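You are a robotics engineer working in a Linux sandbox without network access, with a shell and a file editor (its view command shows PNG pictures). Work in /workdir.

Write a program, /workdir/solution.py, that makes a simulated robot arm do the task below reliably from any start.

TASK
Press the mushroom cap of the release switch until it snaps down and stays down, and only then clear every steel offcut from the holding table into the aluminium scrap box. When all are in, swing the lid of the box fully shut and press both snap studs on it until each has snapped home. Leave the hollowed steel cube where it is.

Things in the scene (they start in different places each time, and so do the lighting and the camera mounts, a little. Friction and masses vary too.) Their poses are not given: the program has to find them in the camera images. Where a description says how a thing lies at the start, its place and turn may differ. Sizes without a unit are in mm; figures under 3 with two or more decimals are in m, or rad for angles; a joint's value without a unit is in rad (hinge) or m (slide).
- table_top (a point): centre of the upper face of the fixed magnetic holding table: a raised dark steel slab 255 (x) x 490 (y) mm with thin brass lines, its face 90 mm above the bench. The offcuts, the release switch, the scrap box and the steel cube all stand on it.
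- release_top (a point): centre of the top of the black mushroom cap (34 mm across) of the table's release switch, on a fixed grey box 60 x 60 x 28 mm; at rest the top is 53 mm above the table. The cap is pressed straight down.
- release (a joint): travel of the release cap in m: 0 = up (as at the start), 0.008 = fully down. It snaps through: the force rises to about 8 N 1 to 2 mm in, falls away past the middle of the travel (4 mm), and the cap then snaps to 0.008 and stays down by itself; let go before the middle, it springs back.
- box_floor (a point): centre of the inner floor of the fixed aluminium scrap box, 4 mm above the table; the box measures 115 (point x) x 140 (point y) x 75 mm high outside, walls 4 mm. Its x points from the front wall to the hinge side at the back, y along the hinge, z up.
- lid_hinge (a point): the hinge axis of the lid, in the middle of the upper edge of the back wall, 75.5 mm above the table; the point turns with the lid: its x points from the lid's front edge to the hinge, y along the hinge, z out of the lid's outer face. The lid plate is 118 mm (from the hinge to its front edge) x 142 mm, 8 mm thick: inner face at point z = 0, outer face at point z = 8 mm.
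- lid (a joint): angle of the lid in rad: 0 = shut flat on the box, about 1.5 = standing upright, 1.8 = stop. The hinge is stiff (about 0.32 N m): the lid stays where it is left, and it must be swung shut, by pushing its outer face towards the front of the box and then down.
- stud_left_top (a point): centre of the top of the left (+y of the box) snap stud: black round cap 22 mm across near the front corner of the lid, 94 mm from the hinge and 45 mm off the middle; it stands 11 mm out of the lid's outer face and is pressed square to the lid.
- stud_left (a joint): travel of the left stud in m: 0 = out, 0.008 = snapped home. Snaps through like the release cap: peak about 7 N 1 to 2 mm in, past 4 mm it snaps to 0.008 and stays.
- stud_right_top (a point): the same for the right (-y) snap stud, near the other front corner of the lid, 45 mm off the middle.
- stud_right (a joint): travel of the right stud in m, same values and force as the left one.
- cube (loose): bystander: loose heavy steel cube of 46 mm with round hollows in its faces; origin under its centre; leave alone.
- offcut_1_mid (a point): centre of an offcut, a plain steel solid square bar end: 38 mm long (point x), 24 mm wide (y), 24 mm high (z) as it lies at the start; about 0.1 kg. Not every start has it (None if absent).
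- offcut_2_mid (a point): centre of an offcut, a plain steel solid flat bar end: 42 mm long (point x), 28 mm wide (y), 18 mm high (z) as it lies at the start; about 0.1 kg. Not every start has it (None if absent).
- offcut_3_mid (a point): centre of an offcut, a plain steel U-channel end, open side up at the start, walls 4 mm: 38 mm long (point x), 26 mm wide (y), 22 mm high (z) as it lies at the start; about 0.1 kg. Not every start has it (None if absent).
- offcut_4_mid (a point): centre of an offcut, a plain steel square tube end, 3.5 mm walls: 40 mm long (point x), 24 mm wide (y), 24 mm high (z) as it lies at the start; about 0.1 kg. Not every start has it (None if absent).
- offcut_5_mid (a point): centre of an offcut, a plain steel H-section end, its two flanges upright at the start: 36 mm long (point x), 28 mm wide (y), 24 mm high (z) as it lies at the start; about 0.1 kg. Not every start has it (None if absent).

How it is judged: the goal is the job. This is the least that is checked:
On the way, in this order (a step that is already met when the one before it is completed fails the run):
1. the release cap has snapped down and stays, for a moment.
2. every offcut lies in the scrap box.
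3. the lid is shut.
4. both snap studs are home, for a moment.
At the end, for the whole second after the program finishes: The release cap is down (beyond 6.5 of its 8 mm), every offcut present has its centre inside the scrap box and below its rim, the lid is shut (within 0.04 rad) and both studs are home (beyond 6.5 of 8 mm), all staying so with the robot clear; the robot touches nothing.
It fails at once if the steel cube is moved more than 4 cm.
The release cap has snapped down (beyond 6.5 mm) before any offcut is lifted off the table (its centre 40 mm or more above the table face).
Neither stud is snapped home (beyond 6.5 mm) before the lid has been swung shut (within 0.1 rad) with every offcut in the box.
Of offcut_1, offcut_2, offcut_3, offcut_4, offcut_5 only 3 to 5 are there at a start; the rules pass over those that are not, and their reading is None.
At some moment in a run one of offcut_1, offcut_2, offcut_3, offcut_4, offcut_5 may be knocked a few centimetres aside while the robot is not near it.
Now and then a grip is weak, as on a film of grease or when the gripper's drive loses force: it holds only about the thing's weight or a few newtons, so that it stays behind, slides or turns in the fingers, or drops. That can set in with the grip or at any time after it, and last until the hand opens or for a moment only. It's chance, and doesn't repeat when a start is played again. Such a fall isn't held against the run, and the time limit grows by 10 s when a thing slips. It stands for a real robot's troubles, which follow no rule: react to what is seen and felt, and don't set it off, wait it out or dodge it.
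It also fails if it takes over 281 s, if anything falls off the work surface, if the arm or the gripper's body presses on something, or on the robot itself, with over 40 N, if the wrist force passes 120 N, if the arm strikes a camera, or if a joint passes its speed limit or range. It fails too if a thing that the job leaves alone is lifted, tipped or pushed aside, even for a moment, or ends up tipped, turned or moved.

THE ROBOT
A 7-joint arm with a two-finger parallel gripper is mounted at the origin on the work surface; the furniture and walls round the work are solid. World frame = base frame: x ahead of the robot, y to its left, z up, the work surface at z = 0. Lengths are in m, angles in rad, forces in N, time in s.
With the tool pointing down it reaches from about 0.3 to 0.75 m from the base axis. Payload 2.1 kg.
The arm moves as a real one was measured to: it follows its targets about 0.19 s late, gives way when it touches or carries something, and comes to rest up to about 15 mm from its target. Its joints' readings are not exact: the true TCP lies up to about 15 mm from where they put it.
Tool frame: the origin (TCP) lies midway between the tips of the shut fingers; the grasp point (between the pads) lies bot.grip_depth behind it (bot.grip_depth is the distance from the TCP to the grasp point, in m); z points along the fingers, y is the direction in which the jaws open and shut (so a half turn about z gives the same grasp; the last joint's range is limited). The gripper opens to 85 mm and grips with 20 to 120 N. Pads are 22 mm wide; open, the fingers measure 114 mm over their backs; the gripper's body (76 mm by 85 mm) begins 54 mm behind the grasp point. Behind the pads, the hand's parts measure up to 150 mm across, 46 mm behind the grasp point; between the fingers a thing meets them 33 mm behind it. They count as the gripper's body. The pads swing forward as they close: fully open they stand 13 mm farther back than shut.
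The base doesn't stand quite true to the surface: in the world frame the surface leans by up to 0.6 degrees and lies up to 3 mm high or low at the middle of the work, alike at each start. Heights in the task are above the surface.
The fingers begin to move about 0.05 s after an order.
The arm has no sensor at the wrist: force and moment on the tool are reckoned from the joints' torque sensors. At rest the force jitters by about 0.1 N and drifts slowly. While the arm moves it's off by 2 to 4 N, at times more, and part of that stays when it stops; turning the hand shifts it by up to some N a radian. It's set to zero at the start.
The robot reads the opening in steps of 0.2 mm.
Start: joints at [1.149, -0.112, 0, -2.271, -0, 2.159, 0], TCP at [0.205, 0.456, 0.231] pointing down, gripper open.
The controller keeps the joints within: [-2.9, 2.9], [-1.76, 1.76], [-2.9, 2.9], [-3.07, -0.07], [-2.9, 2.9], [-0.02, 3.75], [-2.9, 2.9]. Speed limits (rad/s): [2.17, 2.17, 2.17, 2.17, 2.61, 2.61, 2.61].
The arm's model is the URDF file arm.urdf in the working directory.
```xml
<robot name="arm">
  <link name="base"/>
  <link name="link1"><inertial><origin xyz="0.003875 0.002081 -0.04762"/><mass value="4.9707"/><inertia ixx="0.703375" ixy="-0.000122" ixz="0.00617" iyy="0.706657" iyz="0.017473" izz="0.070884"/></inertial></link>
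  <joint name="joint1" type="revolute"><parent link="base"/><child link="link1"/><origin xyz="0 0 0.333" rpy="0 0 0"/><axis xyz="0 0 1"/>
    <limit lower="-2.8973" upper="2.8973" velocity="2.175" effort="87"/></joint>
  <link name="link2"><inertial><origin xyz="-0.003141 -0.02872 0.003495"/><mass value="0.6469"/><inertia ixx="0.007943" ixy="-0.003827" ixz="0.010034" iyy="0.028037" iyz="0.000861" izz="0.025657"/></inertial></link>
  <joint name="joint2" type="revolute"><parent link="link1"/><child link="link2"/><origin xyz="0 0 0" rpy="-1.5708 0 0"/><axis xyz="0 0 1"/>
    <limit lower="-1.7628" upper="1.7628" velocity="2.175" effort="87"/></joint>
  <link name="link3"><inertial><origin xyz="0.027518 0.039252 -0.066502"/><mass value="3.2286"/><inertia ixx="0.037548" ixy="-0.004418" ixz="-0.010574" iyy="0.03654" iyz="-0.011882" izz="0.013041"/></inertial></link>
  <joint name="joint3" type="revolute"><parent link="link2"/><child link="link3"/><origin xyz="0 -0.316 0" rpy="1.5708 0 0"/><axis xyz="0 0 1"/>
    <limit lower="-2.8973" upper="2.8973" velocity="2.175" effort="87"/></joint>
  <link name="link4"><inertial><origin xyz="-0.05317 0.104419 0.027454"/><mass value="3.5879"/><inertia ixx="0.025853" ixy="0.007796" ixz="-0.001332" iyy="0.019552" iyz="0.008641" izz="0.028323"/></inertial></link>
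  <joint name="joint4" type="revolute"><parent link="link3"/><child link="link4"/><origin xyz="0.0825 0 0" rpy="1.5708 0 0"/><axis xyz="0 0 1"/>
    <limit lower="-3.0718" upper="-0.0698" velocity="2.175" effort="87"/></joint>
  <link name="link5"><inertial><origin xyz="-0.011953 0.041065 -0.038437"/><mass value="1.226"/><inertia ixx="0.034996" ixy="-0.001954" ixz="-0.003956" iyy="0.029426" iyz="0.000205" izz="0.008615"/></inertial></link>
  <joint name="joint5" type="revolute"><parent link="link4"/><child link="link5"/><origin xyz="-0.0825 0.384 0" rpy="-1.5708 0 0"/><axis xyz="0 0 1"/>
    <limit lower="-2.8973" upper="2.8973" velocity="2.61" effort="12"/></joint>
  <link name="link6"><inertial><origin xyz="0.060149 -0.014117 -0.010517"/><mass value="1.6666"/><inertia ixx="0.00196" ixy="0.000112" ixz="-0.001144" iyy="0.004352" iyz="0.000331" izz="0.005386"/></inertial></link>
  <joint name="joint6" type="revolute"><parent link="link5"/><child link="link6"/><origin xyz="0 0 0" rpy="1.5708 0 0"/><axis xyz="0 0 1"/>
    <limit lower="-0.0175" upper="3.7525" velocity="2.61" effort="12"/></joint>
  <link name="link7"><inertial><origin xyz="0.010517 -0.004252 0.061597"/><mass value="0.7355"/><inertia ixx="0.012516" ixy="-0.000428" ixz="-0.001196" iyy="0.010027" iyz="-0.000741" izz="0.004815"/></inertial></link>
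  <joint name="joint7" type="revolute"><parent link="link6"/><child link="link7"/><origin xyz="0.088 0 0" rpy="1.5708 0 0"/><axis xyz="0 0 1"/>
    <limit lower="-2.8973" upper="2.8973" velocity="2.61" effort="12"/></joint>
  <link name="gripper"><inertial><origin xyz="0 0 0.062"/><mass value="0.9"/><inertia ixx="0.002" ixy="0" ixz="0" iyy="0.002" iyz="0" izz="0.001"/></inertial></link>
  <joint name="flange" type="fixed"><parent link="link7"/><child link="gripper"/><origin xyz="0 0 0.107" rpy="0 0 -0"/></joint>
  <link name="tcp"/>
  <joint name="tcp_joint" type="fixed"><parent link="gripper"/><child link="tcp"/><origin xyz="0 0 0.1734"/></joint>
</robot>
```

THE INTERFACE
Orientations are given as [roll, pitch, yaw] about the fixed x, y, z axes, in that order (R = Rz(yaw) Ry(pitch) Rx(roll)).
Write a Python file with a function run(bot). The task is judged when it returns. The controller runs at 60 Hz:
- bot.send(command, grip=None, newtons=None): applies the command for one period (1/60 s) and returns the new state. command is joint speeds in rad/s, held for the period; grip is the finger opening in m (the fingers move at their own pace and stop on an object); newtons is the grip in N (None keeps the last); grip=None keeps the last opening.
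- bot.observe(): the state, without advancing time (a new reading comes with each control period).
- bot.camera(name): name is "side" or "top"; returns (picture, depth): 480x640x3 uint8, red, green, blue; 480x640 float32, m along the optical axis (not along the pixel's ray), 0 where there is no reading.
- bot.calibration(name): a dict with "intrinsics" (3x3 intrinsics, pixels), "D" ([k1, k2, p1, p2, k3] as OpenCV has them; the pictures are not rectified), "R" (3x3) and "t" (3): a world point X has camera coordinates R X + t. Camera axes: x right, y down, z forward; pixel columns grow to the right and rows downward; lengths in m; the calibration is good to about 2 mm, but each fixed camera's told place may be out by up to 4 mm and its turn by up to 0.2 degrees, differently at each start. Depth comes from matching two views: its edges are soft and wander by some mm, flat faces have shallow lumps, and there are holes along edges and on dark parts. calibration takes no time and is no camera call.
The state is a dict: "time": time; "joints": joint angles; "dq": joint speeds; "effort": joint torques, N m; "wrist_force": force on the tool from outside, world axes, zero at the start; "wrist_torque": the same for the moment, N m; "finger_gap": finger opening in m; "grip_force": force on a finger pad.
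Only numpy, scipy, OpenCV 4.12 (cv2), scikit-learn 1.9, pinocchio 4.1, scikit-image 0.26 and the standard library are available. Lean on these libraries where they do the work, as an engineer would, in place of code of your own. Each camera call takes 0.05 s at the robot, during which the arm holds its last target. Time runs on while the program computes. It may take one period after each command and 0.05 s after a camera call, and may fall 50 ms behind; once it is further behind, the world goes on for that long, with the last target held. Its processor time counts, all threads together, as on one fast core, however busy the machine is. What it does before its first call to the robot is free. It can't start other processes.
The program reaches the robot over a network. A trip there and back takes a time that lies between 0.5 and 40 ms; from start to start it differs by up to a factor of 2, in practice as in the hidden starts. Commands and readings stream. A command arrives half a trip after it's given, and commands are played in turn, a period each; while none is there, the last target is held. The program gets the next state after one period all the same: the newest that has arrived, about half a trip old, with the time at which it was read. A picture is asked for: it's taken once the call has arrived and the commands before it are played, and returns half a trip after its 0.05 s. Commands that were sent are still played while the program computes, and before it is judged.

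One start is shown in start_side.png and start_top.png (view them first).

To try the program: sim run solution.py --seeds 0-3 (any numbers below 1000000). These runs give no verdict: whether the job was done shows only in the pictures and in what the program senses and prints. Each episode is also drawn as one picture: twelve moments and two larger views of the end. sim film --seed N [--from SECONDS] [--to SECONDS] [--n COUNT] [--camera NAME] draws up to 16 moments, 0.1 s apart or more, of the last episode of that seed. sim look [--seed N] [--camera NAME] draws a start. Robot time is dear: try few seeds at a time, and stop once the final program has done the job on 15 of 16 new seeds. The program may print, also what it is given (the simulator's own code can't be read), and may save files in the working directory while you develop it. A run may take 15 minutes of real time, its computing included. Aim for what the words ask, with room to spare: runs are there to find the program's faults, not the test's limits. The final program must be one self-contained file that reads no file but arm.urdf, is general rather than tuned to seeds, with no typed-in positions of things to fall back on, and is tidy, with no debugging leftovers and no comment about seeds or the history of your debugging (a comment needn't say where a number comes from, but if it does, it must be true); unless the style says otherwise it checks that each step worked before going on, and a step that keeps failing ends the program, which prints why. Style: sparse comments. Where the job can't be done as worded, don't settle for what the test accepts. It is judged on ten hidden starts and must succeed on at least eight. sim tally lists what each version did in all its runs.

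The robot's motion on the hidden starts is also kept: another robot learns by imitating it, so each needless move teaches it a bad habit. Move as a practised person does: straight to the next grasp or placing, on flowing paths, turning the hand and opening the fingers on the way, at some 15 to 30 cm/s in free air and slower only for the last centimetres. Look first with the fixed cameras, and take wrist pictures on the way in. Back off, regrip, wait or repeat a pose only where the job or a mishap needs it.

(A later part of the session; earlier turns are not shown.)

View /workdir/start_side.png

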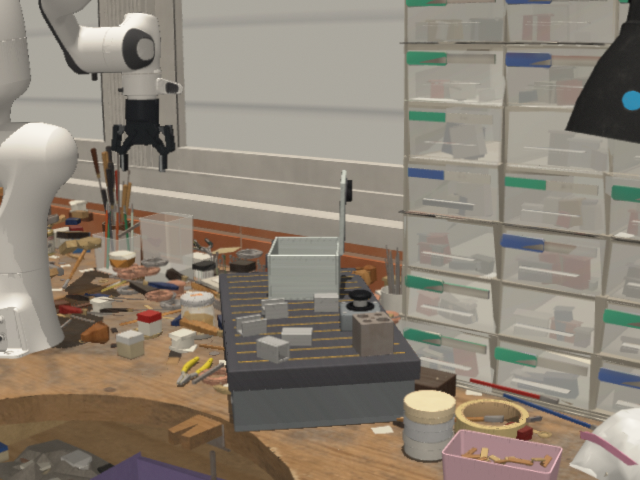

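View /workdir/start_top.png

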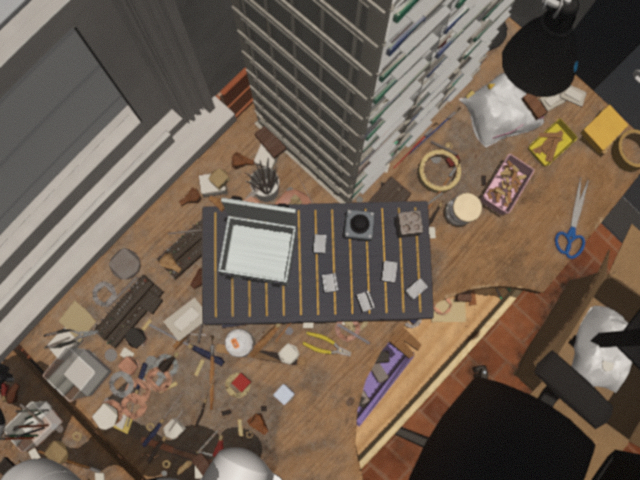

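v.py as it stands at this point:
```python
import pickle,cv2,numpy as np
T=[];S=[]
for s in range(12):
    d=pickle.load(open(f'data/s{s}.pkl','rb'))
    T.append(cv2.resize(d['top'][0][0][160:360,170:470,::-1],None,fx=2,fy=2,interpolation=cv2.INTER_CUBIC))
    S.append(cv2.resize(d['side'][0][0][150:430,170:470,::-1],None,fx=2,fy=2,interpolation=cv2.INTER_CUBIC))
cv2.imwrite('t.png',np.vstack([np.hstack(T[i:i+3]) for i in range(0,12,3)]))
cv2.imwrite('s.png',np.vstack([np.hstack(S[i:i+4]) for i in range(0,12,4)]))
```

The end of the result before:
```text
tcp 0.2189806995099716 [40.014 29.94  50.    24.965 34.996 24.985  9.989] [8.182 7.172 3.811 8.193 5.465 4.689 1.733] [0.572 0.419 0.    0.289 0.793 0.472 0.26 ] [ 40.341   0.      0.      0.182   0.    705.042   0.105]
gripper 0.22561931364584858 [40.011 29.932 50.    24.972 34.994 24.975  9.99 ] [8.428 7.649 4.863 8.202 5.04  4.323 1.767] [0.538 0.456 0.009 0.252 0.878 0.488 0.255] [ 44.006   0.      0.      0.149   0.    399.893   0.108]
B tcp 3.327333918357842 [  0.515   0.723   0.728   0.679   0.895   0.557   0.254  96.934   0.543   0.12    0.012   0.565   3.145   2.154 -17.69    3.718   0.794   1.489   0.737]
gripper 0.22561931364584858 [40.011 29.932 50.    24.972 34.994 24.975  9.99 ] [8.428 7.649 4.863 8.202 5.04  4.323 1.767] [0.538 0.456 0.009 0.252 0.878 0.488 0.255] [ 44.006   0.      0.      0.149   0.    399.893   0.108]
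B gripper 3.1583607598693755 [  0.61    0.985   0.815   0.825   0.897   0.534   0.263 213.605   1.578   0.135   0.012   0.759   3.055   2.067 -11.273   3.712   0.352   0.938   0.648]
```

```bash
cd /workdir; cat > p1.py <<'E'
"""Release the holding table, clear its offcuts into the scrap box, shut the lid, snap the studs.

Work is done in the table's frame: origin in the middle of its face, z up, x away from the robot.
"""
from dataclasses import dataclass
from itertools import product

import cv2
import numpy as np
import pinocchio as pin
from scipy import ndimage
from scipy.cluster.vq import kmeans2
from scipy.optimize import minimize
from scipy.spatial import cKDTree
from scipy.spatial.transform import Rotation

TABLE, TABLE_HEIGHT = (0.255, 0.490), 0.090
BOX, WALL, HINGE_HEIGHT = (0.115, 0.140, 0.075), 0.004, 0.0755
LID = (0.118, 0.142, 0.008)
STUD_REACH, STUD_SIDE, STUD_HEIGHT = 0.094, 0.045, 0.011
SWITCH, CAP_WIDTH, CAP_TOP = (0.060, 0.060, 0.028), 0.034, 0.053
SNAP_TRAVEL = 0.008
CUBE = (0.046, 0.046, 0.046)

# Marks on the hand: radius and distance behind the TCP.
BODY_RADIUS, FLANGE_RADIUS, FLANGE_BACK = 0.037, 0.0315, 0.1734
WRIST_CAP_RADIUS, WRIST_CAP_BACK = 0.033, 0.348

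DT = 1 / 60
UP = np.array([0.0, 0.0, 1.0])


class Failure(Exception):
    pass


def rot_z(angle):
    return pin.rpy.rpyToMatrix(0.0, 0.0, float(angle))


def rot_y(angle):
    return pin.rpy.rpyToMatrix(0.0, float(angle), 0.0)


def wrap(angle, period):
    return (angle + period / 2) % period - period / 2


def unit(v):
    return v / np.linalg.norm(v, axis=-1, keepdims=True)


def disc(radius):
    return cv2.getStructuringElement(cv2.MORPH_ELLIPSE, (2 * radius + 1,) * 2)


def grown(mask, radius):
    return cv2.dilate(mask.astype(np.uint8), disc(radius)) > 0


def opened(mask, radius):
    return cv2.morphologyEx(mask.astype(np.uint8), cv2.MORPH_OPEN, disc(radius)) > 0


def closed(mask, radius):
    return cv2.morphologyEx(mask.astype(np.uint8), cv2.MORPH_CLOSE, disc(radius)) > 0


def blobs(mask, least):
    """Connected parts of at least so many pixels, largest first."""
    _, labels, stats, _ = cv2.connectedComponentsWithStats(mask.astype(np.uint8), connectivity=4)
    areas = stats[1:, cv2.CC_STAT_AREA]
    return [labels == i + 1 for i in np.argsort(-areas) if areas[i] >= least]


def largest(mask, least, what):
    found = blobs(mask, least)
    if not found:
        raise Failure(f"cannot see the {what}")
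    return found[0]


@dataclass(eq=False)
class Block:
    centre: np.ndarray
    R: np.ndarray
    size: np.ndarray

    @classmethod
    def standing(cls, xy, yaw, size, floor=0.0):
        return cls(np.array([xy[0], xy[1], floor + size[2] / 2]), rot_z(yaw), np.array(size))

    @property
    def yaw(self):
        return np.arctan2(self.R[1, 0], self.R[0, 0])

    @property
    def top(self):
        return self.centre[2] + self.size[2] / 2

    @property
    def bottom(self):
        return self.centre[2] - self.size[2] / 2

    def at(self, local):
        return self.centre + np.asarray(local) @ self.R.T

    def local(self, points):
        return (points - self.centre) @ self.R

    def corners(self):
        return self.at(np.array(list(product((-0.5, 0.5), repeat=3))) * self.size)

    def covers(self, points, margin=0.0):
        return (np.abs(self.local(points)[..., :2]) < self.size[:2] / 2 + margin).all(-1)

    def distance(self, points):
        d = np.abs(self.local(points)) - self.size / 2
        return np.linalg.norm(np.maximum(d, 0), axis=-1) + np.minimum(d.max(-1), 0)

    def outline(self, n):
        """Points along the four edges of the top face, and their outward normals."""
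        out = np.repeat([[1.0, 0, 0], [0, 1, 0], [-1, 0, 0], [0, -1, 0]], n, axis=0)
        along = out[:, [1, 0, 2]] * np.tile(np.linspace(-0.8, 0.8, n), 4)[:, None]
        return self.at((out + along + UP) * self.size / 2), out @ self.R.T


class Camera:
    def __init__(self, bot, name):
        self.bot, self.name = bot, name
        c = bot.calibration(name)
        self.K, self.D, self.R, self.t = (np.array(c[k], float) for k in ("intrinsics", "D", "R", "t"))
        pixels = np.dstack(np.meshgrid(np.arange(640.0), np.arange(480.0)))
        flat = cv2.undistortPoints(pixels.reshape(-1, 1, 2), self.K, self.D).reshape(pixels.shape)
        self.rays = np.dstack([flat, np.ones(pixels.shape[:2])]).astype(np.float32)

    @property
    def origin(self):
        return -self.R.T @ self.t

    def shoot(self):
        picture, depth = self.bot.camera(self.name)
        self.picture = picture.astype(np.float32)
        self.depth = np.where(depth > 0, depth, np.nan)

    def rebase(self, frame):
        self.R, self.t = self.R @ frame.rotation, self.R @ frame.translation + self.t

    def cloud(self):
        pose = np.c_[self.R.T, self.origin]
        return cv2.transform(self.rays * self.depth[..., None], pose)

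    def on_level(self, mask, z):
        rays = self.rays[mask] @ self.R
        return self.origin + rays * ((z - self.origin[2]) / rays[:, 2:])

    def project(self, points):
        c = points @ self.R.T + self.t
        x, y = c[..., 0] / c[..., 2], c[..., 1] / c[..., 2]
        k1, k2, p1, p2, k3 = self.D
        r = x * x + y * y
        gain = 1 + r * (k1 + r * (k2 + r * k3)) + 2 * (p1 * y + p2 * x)
        return np.stack([x * gain + p2 * r, y * gain + p1 * r], -1) @ self.K[:2, :2].T + self.K[:2, 2]

    def colour(self, points):
        uv = self.project(points).astype(np.float32).reshape(-1, points.shape[-2], 2)
        seen = cv2.remap(self.picture, uv, None, cv2.INTER_LINEAR, borderMode=cv2.BORDER_REPLICATE)
        return seen.reshape(points.shape)

    def grey(self, points):
        return self.colour(points).mean(-1)

    def mask(self, blocks, margin):
        mask = np.zeros(self.rays.shape[:2], np.uint8)
        for block in blocks:
            cv2.fillConvexPoly(mask, cv2.convexHull(self.project(block.corners()).round().astype(np.int32)), 1)
        return grown(mask, margin)


def climb(score, start, steps):
    """The nearby maximum of a score."""
    start, steps = np.array(start, float), np.array(steps)
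    simplex = np.vstack([np.zeros(len(start)), np.eye(len(start))])
    best = minimize(lambda u: -score(start + u * steps), simplex[0], method="Nelder-Mead",
                    options=dict(initial_simplex=simplex, xatol=0.08, fatol=0.02, maxfev=150))
    return start + best.x * steps


def bounding_block(points, height, floor=0.0):
    xy, (a, b), degrees = cv2.minAreaRect(points[:, :2].astype(np.float32))
    yaw = np.radians(degrees) + (np.pi / 2 if b > a else 0)
    return Block.standing(xy, yaw, (max(a, b), min(a, b), height), floor)


def snap(camera, block, reaches, channels=(1 / 3, 1 / 3, 1 / 3), resize=False):
    """Moves a block until the outline of its top lies on the picture's edges."""
    def shaped(x):
        size = (x[3], x[4], block.size[2]) if resize else block.size
        return Block.standing(x[:2], x[2], size, block.bottom)

    def contrast(x):
        points, out = shaped(x).outline(24)
        inside, outside = camera.colour(np.stack([points - reach * out, points + reach * out])) @ channels
        return np.arcsinh((inside - outside) / 30).mean()

    x = [*block.centre[:2], block.yaw, *block.size[:2]][:5 if resize else 3]
    for reach in reaches:
        x = climb(contrast, x, [reach, reach, 2 * reach / block.size[:2].max(), reach, reach][:len(x)])
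    return shaped(x)


def known_block(points, size, floor=0.0):
    rough = bounding_block(points, size[2])
    return Block.standing(rough.centre, wrap(rough.yaw, np.pi / 2), size, floor)


class Scene:
    """What the fixed cameras see. `frame` is the table's pose in the world."""

    def __init__(self, bot):
        self.top, self.side = Camera(bot, "top"), Camera(bot, "side")
        self.top.shoot()
        self.side.shoot()
        self.find_table()
        cloud = self.top.cloud()
        self.find_box(cloud)
        self.find_switch_and_cube(cloud)
        self.align_side_camera()
        self.map_surroundings(cloud)
        self.offcuts = []
        self.find_offcuts()

    def find_table(self):
        cloud = self.top.cloud()
        level = closed(np.abs(cloud[..., 2] - TABLE_HEIGHT) < 0.014, 1)
        face = largest(opened(level, 3), 6000, "holding table") & np.isfinite(self.top.depth)
        points = cloud[face][::3].astype(float)
        A = np.c_[points[:, :2], np.ones(len(points))]
        keep = np.ones(len(points), bool)
        for _ in range(3):
            plane = np.linalg.lstsq(A[keep], points[keep, 2], rcond=None)[0]
            keep = np.abs(A @ plane - points[:, 2]) < 0.004
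        middle = points[:, :2].mean(0)
        lean = pin.exp3(np.array([plane[1], -plane[0], 0.0]))
        flat = pin.SE3(lean, np.r_[middle, plane @ np.r_[middle, 1]])
        self.top.rebase(flat)

        self.table_colour = np.median(self.top.picture[face], axis=0)
        alike = np.abs(cv2.blur(self.top.picture, (3, 3)) - self.table_colour).max(-1) < 14
        slab = largest(closed(opened(level & alike, 2), 6), 6000, "holding table")
        table = known_block(self.top.on_level(slab, 0.0), (*TABLE, TABLE_HEIGHT), -TABLE_HEIGHT)
        table = snap(self.top, table, (0.012, 0.005, 0.002), channels=(-1.0, 0.0, 0.3))
        turn = pin.SE3(table.R, np.r_[table.centre[:2], 0.0])
        self.top.rebase(turn)
        self.frame = flat * turn
        self.side.rebase(self.frame)
        self.table = Block.standing((0, 0), 0, table.size, -TABLE_HEIGHT)

    def find_box(self, cloud):
        z = cloud[..., 2]
        tall = largest(closed(self.table.covers(cloud, 0.005) & (z > 0.035) & (z < 0.21), 2), 800, "scrap box")
        box = known_block(cloud[tall & (z > 0.04) & (z < 0.07)], BOX)
        self.box = snap(self.top, box, (0.004, 0.002))

        def edge_contrast(angle):
            lid = self.lid_at(angle)
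            edge = lid.at(np.array([[-LID[0] / 2, y, -LID[2] / 2] for y in np.linspace(-0.06, 0.06, 25)]))
            step = 0.003 * self.box.R[:, 0]
            return np.median(self.top.grey(edge + step) - self.top.grey(edge - step))

        upper = (cloud[tall & (z > 0.12) & (z < 0.18)] - self.hinge) @ self.box.R
        if len(upper) < 30:
            raise Failure("the lid does not stand open")
        rough = np.median(np.arctan2(upper[:, 2], -upper[:, 0]))
        self.lid_angle = max(rough + np.arange(-0.12, 0.12, 0.005), key=edge_contrast)

    @property
    def hinge(self):
        return self.in_box(BOX[0] / 2, 0, HINGE_HEIGHT)

    def in_box(self, x, y, height):
        return self.box.at([x, y, height - BOX[2] / 2])

    def on_lid(self, angle, reach, side, out):
        return self.hinge + self.box.R @ rot_y(angle) @ [-reach, side, out]

    def lid_at(self, angle, thickness=LID[2]):
        centre = self.on_lid(angle, LID[0] / 2, 0, thickness / 2)
        return Block(centre, self.box.R @ rot_y(angle), np.array([*LID[:2], thickness]))

    def find_switch_and_cube(self, cloud):
        z = cloud[..., 2]
        free = self.table.covers(cloud, 0.008) & ~self.top.mask([self.box, self.lid_at(self.lid_angle)], 5)
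        grey = cv2.blur(self.top.picture.mean(-1), (3, 3))
        black = free & (grey < 0.7 * self.table_colour.mean()) & (z > 0.022)
        cap = largest(opened(closed(black, 2), 4), 80, "release cap")
        xy = self.top.on_level(cap, SWITCH[2] + 0.006).mean(0)

        def contrast(block):
            points, out = block.outline(12)
            return (self.top.colour(points - 0.003 * out) - self.top.colour(points + 0.003 * out))[:, 2].mean()

        turns = [Block.standing(xy, yaw, SWITCH) for yaw in np.arange(0, np.pi / 2, 0.1)]
        self.switch = snap(self.top, max(turns, key=contrast), (0.002,), channels=(0, 0, 1.0))
        self.cap = Block.standing(self.switch.centre, 0, (CAP_WIDTH, CAP_WIDTH, CAP_TOP))

        free &= ~self.top.mask([self.switch, self.cap], 3)
        face = largest(opened(closed(free & (np.abs(z - CUBE[2]) < 0.012), 1), 3), 200, "steel cube")
        self.cube = snap(self.top, known_block(self.top.on_level(face, CUBE[2]), CUBE), (0.003, 0.002))

    def align_side_camera(self):
        """Shifts the side camera until it agrees with the top one on the fixed things' edges."""
        camera = self.side
        points, along = [], []
        for block, n in ((self.table, 20), (self.box, 14), (self.cube, 8)):
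            rim, out = block.outline(n)
            points.append(rim)
            along.append(np.cross(out, UP))
        for block in (self.box, self.cube):
            feet = block.corners()[::2]
            columns = camera.project(feet)[:, 0]
            for foot in feet[[columns.argmin(), columns.argmax()]]:
                points.append(foot + np.linspace(0.15, 0.9, 20)[:, None] * block.size[2] * UP)
                along.append(np.tile(UP, (20, 1)))
        points = np.vstack(points)
        across = 0.0013 * unit(np.cross(np.vstack(along), points - camera.origin))

        def contrast(shift):
            moved = points + (shift @ camera.R[:2])[..., None, :]
            step = np.linalg.norm(camera.colour(moved + across) - camera.colour(moved - across), axis=-1)
            return np.arcsinh(step / 30).mean(-1)

        grid = np.array(list(product(np.arange(-0.018, 0.0181, 0.0015), repeat=2)))
        camera.t = camera.t + np.r_[climb(contrast, grid[contrast(grid).argmax()], (0.001, 0.001)), 0]

    def map_surroundings(self, cloud):
        top = self.top
        self.first_picture, self.first_height = top.picture, cloud[..., 2].copy()
        self.box_pixels = top.mask([self.box, self.lid_at(self.lid_angle, LID[2] + STUD_HEIGHT)], 2)
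        face = Block.standing((0, 0), 0, (TABLE[0] - 0.006, TABLE[1] - 0.006, 0.0))
        self.open_table = top.mask([face], 0) & ~self.box_pixels & ~top.mask([self.switch, self.cap, self.cube], 2)
        self.nearby = self.table.covers(cloud, 0.15)

        depth = np.nan_to_num(top.depth)
        smooth = cv2.morphologyEx(depth, cv2.MORPH_GRADIENT, disc(1)) < 0.05
        points = cloud[smooth & ~grown(self.box_pixels, 6) & (cloud[..., 2] > -0.07) & (cloud[..., 2] < 0.65)]
        base = self.frame.inverse().translation
        points = points[self.table.covers(points, 0.3) & ~self.table.covers(points, 0.005)
                        & (self.cube.distance(points) > 0.01) & (np.hypot(*(points - base)[:, :2].T) > 0.25)]
        cells = np.round(points / 0.006).astype(np.int64) @ [1, 1 << 12, 1 << 24]
        self.surroundings = cKDTree(points[np.unique(cells, return_index=True)[1]])

    def find_offcuts(self, hand=()):
        """Renews the list from the last top picture and returns those seen; hidden ones are remembered."""
        top = self.top
        z = top.cloud()[..., 2]
        rise = cv2.blur(np.nan_to_num(z - self.first_height), (3, 3))
        self.hidden = grown(closed(opened(rise > 0.07, 3), 5), 5) | top.mask(hand, 2)
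        pale = top.picture[..., 2] > 1.3 * self.table_colour[2]
        pale &= top.picture[..., 2] > 0.7 * top.picture[..., 0] * self.table_colour[2] / self.table_colour[0]
        raised = (z > 0.011) & ~grown(~self.open_table, 4)
        mask = opened(closed(pale & self.open_table, 1), 2)
        mask |= opened(raised & ~grown(mask, 3), 3)
        changed = cv2.absdiff(top.picture, self.first_picture)[..., 2] > 15
        strayed = (rise > 0.007) & changed & self.nearby & ~self.open_table & ~self.box_pixels
        mask = closed(mask | opened(closed(strayed, 2), 3), 2) & ~self.hidden

        fringe = grown(self.hidden, 2)
        seen = [self.measure_offcut(part, z) for blob in blobs(mask, 70) if not (blob & fringe).any()
                for part in self.split(blob)]
        unseen = [old for old in self.offcuts if (top.mask([old], 2) & fringe).any()
                  and all(np.linalg.norm(old.centre - new.centre) > 0.02 for new in seen)]
        self.offcuts = seen + unseen
        return seen

    def split(self, blob):
        """Parts a blob that is too large for one offcut."""
        points = self.top.on_level(blob, 0.022)
        rough = bounding_block(points, 0.022)
        if rough.size[0] * rough.size[1] < 0.0018:
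            return [blob]
        ends = rough.at([[-0.015, 0, 0.011], [0.015, 0, 0.011]])
        labels = np.full(blob.shape, -1)
        labels[blob] = kmeans2(points, ends, minit="matrix")[1]
        return [labels == i for i in range(2) if (labels == i).sum() > 50]

    def measure_offcut(self, blob, z):
        heights = z[blob & np.isfinite(z)]
        level = np.percentile(heights, 80) if len(heights) else 0.022
        floor = -TABLE_HEIGHT if level < -0.02 else max(0.0, level - 0.024) if level > 0.044 else 0.0
        height = max(level - floor, 0.020)
        rough = bounding_block(self.top.on_level(blob, floor + height), height, floor)
        fine = snap(self.top, rough, (0.002,), channels=(0, 0, 1.0), resize=True)
        return fine if np.abs(fine.size - rough.size).max() < 0.008 else rough

    def fixtures(self):
        x, y = (BOX[0] - WALL) / 2, (BOX[1] - WALL) / 2
        walls = [Block(self.box.at([s * x, 0, 0]), self.box.R, np.array([WALL, BOX[1], BOX[2]])) for s in (-1, 1)]
        walls += [Block(self.box.at([0, s * y, 0]), self.box.R, np.array([BOX[0], WALL, BOX[2]])) for s in (-1, 1)]
        wide_berth = Block(self.cube.centre, self.cube.R, self.cube.size + 0.006)
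        return walls + [self.lid_at(self.lid_angle, LID[2] + STUD_HEIGHT), self.switch, self.cap, wide_berth]
E
cat > t1.py <<'E'
import pickle,time,sys
from p1 import *
np.set_printoptions(precision=1,suppress=True,linewidth=170)
class B:
    def __init__(s,d): s.d=d
    def calibration(s,n): return s.d[n+'_cal']
    def camera(s,n): return s.d[n][0]
def draw(cam,blocks,x0,y0,w,h,z):
    im=cv2.resize(cam.picture[y0:y0+h,x0:x0+w,::-1].astype(np.uint8),None,fx=z,fy=z,interpolation=cv2.INTER_CUBIC)
    for b in blocks:
        uv=((cam.project(b.corners())-[x0,y0]+.5)*z-.5)
        for i,j in ((1,3),(3,7),(7,5),(5,1))+(((0,1),(2,3),(4,5),(6,7)) if cam.name=='side' else ()):
            cv2.line(im,tuple((uv[i]*16).astype(int)),tuple((uv[j]*16).astype(int)),(0,0,255),1,cv2.LINE_AA,4)
    return im
if __name__=='__main__':
  T=[];S=[]
  for s in range(14):
    d=pickle.load(open(f'data/s{s}.pkl','rb'));t=time.process_time();sc=Scene(B(d));t=time.process_time()-t
    t2=time.process_time();sc.find_offcuts();t2=time.process_time()-t2
    c=d['side_cal'];sh=sc.side.t-(c['R']@sc.frame.translation+c['t'])
    print(s,'%.2f %.3f'%(t,t2),sc.frame.translation*1e3,np.degrees(pin.rpy.matrixToRpy(sc.frame.rotation)),'lid %.2f'%sc.lid_angle,'shift',sh[:2]*1e3,sc.surroundings.n,[tuple((o.size*1e3).round().astype(int).tolist()) for o in sc.offcuts])
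    bl=[sc.table,sc.box,sc.lid_at(sc.lid_angle),sc.switch,sc.cube]+sc.offcuts
    T.append(draw(sc.top,bl,175,175,280,160,2.4));S.append(draw(sc.side,bl+[sc.cap],200,150,250,250,2))
  cv2.imwrite('t.png',np.vstack([np.hstack(T[i:i+3]) for i in range(0,12,3)]))
  cv2.imwrite('s.png',np.vstack([np.hstack(S[i:i+4]) for i in range(0,12,4)]))
E
OMP_NUM_THREADS=1 python3 t1.py
```

View /workdir/t.png

View /workdir/s.png

```text
0 0.57 0.116 [ 478.3 -179.2   87.4] [-0.3 -0.1  0.2] lid 1.42 shift [-2.4  1. ] 30702 [(43, 29, 20), (41, 25, 25), (37, 29, 20), (38, 27, 20), (39, 25, 23)]
1 0.66 0.161 [ 472.5 -175.1   91.5] [ 0.1 -0.3  0. ] lid 1.33 shift [8.2 7.1] 30055 [(64, 25, 24), (75, 26, 24), (42, 28, 21), (36, 29, 20), (38, 24, 25), (38, 16, 20)]
2 0.52 0.085 [ 479.2 -181.6   87.8] [-0.1 -0.6 -0.8] lid 1.65 shift [-4.9 -2.5] 30427 [(42, 29, 20), (42, 25, 23), (39, 25, 24), (40, 13, 20)]
3 0.50 0.081 [ 475.6 -181.9   89.6] [-0.3 -0.5  0.2] lid 1.68 shift [2.2 5.3] 30707 [(37, 29, 20), (41, 25, 24), (39, 25, 24)]
4 0.53 0.136 [ 471.2 -177.6   85.8] [-0.  -0.4  0.2] lid 1.46 shift [ 4.6 -0.9] 31665 [(125, 17, 24), (43, 29, 20), (39, 27, 20), (42, 25, 23), (38, 24, 24)]
5 0.54 0.087 [ 474.4 -177.8   88.2] [-0.2 -0.4  0.2] lid 1.67 shift [-2.2 -1.5] 32073 [(42, 28, 20), (37, 29, 20), (41, 25, 24)]
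6 0.53 0.122 [ 476.6 -181.    91.1] [-0.2 -0.3  0. ] lid 1.50 shift [1.4 1.7] 31326 [(38, 25, 24), (52, 16, 24), (42, 28, 20), (37, 29, 20), (38, 27, 20)]
7 0.57 0.141 [ 477.4 -178.9   91.3] [-0.  -0.6  0.2] lid 1.30 shift [-4.6  3.2] 30458 [(67, 21, 24), (70, 19, 24), (42, 28, 21), (36, 29, 20), (40, 25, 27), (38, 24, 23)]
8 0.55 0.077 [ 473.4 -179.    93.3] [-0.4 -0.   0.2] lid 1.73 shift [4.4 5.9] 31744 [(43, 29, 20), (39, 27, 20), (37, 30, 20)]
9 0.61 0.187 [ 480.8 -178.1   87.4] [-0.3 -0.2  0.1] lid 1.30 shift [-8.5 -0.4] 31467 [(68, 9, 43), (63, 22, 24), (43, 28, 20), (37, 29, 20), (39, 27, 20), (42, 25, 20), (39, 25, 25)]
10 0.55 0.100 [ 476.3 -177.6   87.6] [ 0.  -0.1 -0.2] lid 1.66 shift [-1. -2.] 30832 [(42, 25, 27), (38, 27, 20), (36, 30, 20), (38, 24, 26)]
11 0.52 0.089 [ 469.2 -180.    92. ] [-0.1 -0.2  0.3] lid 1.64 shift [-4.3  0.9] 32041 [(37, 29, 20), (39, 28, 20), (39, 25, 26)]
12 0.61 0.183 [ 475.5 -176.9   87.7] [-0.2 -0.2 -0.1] lid 1.28 shift [-4.   1.8] 31602 [(68, 10, 24), (71, 15, 24), (43, 29, 21), (38, 29, 20), (41, 25, 24), (39, 27, 20), (39, 25, 23)]
13 0.54 0.114 [ 477.  -181.9   91.5] [-0.2 -0.3  0.5] lid 1.74 shift [-2.4  2.3] 30180 [(44, 37, 20), (41, 25, 24), (37, 29, 20), (38, 27, 20)]
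```

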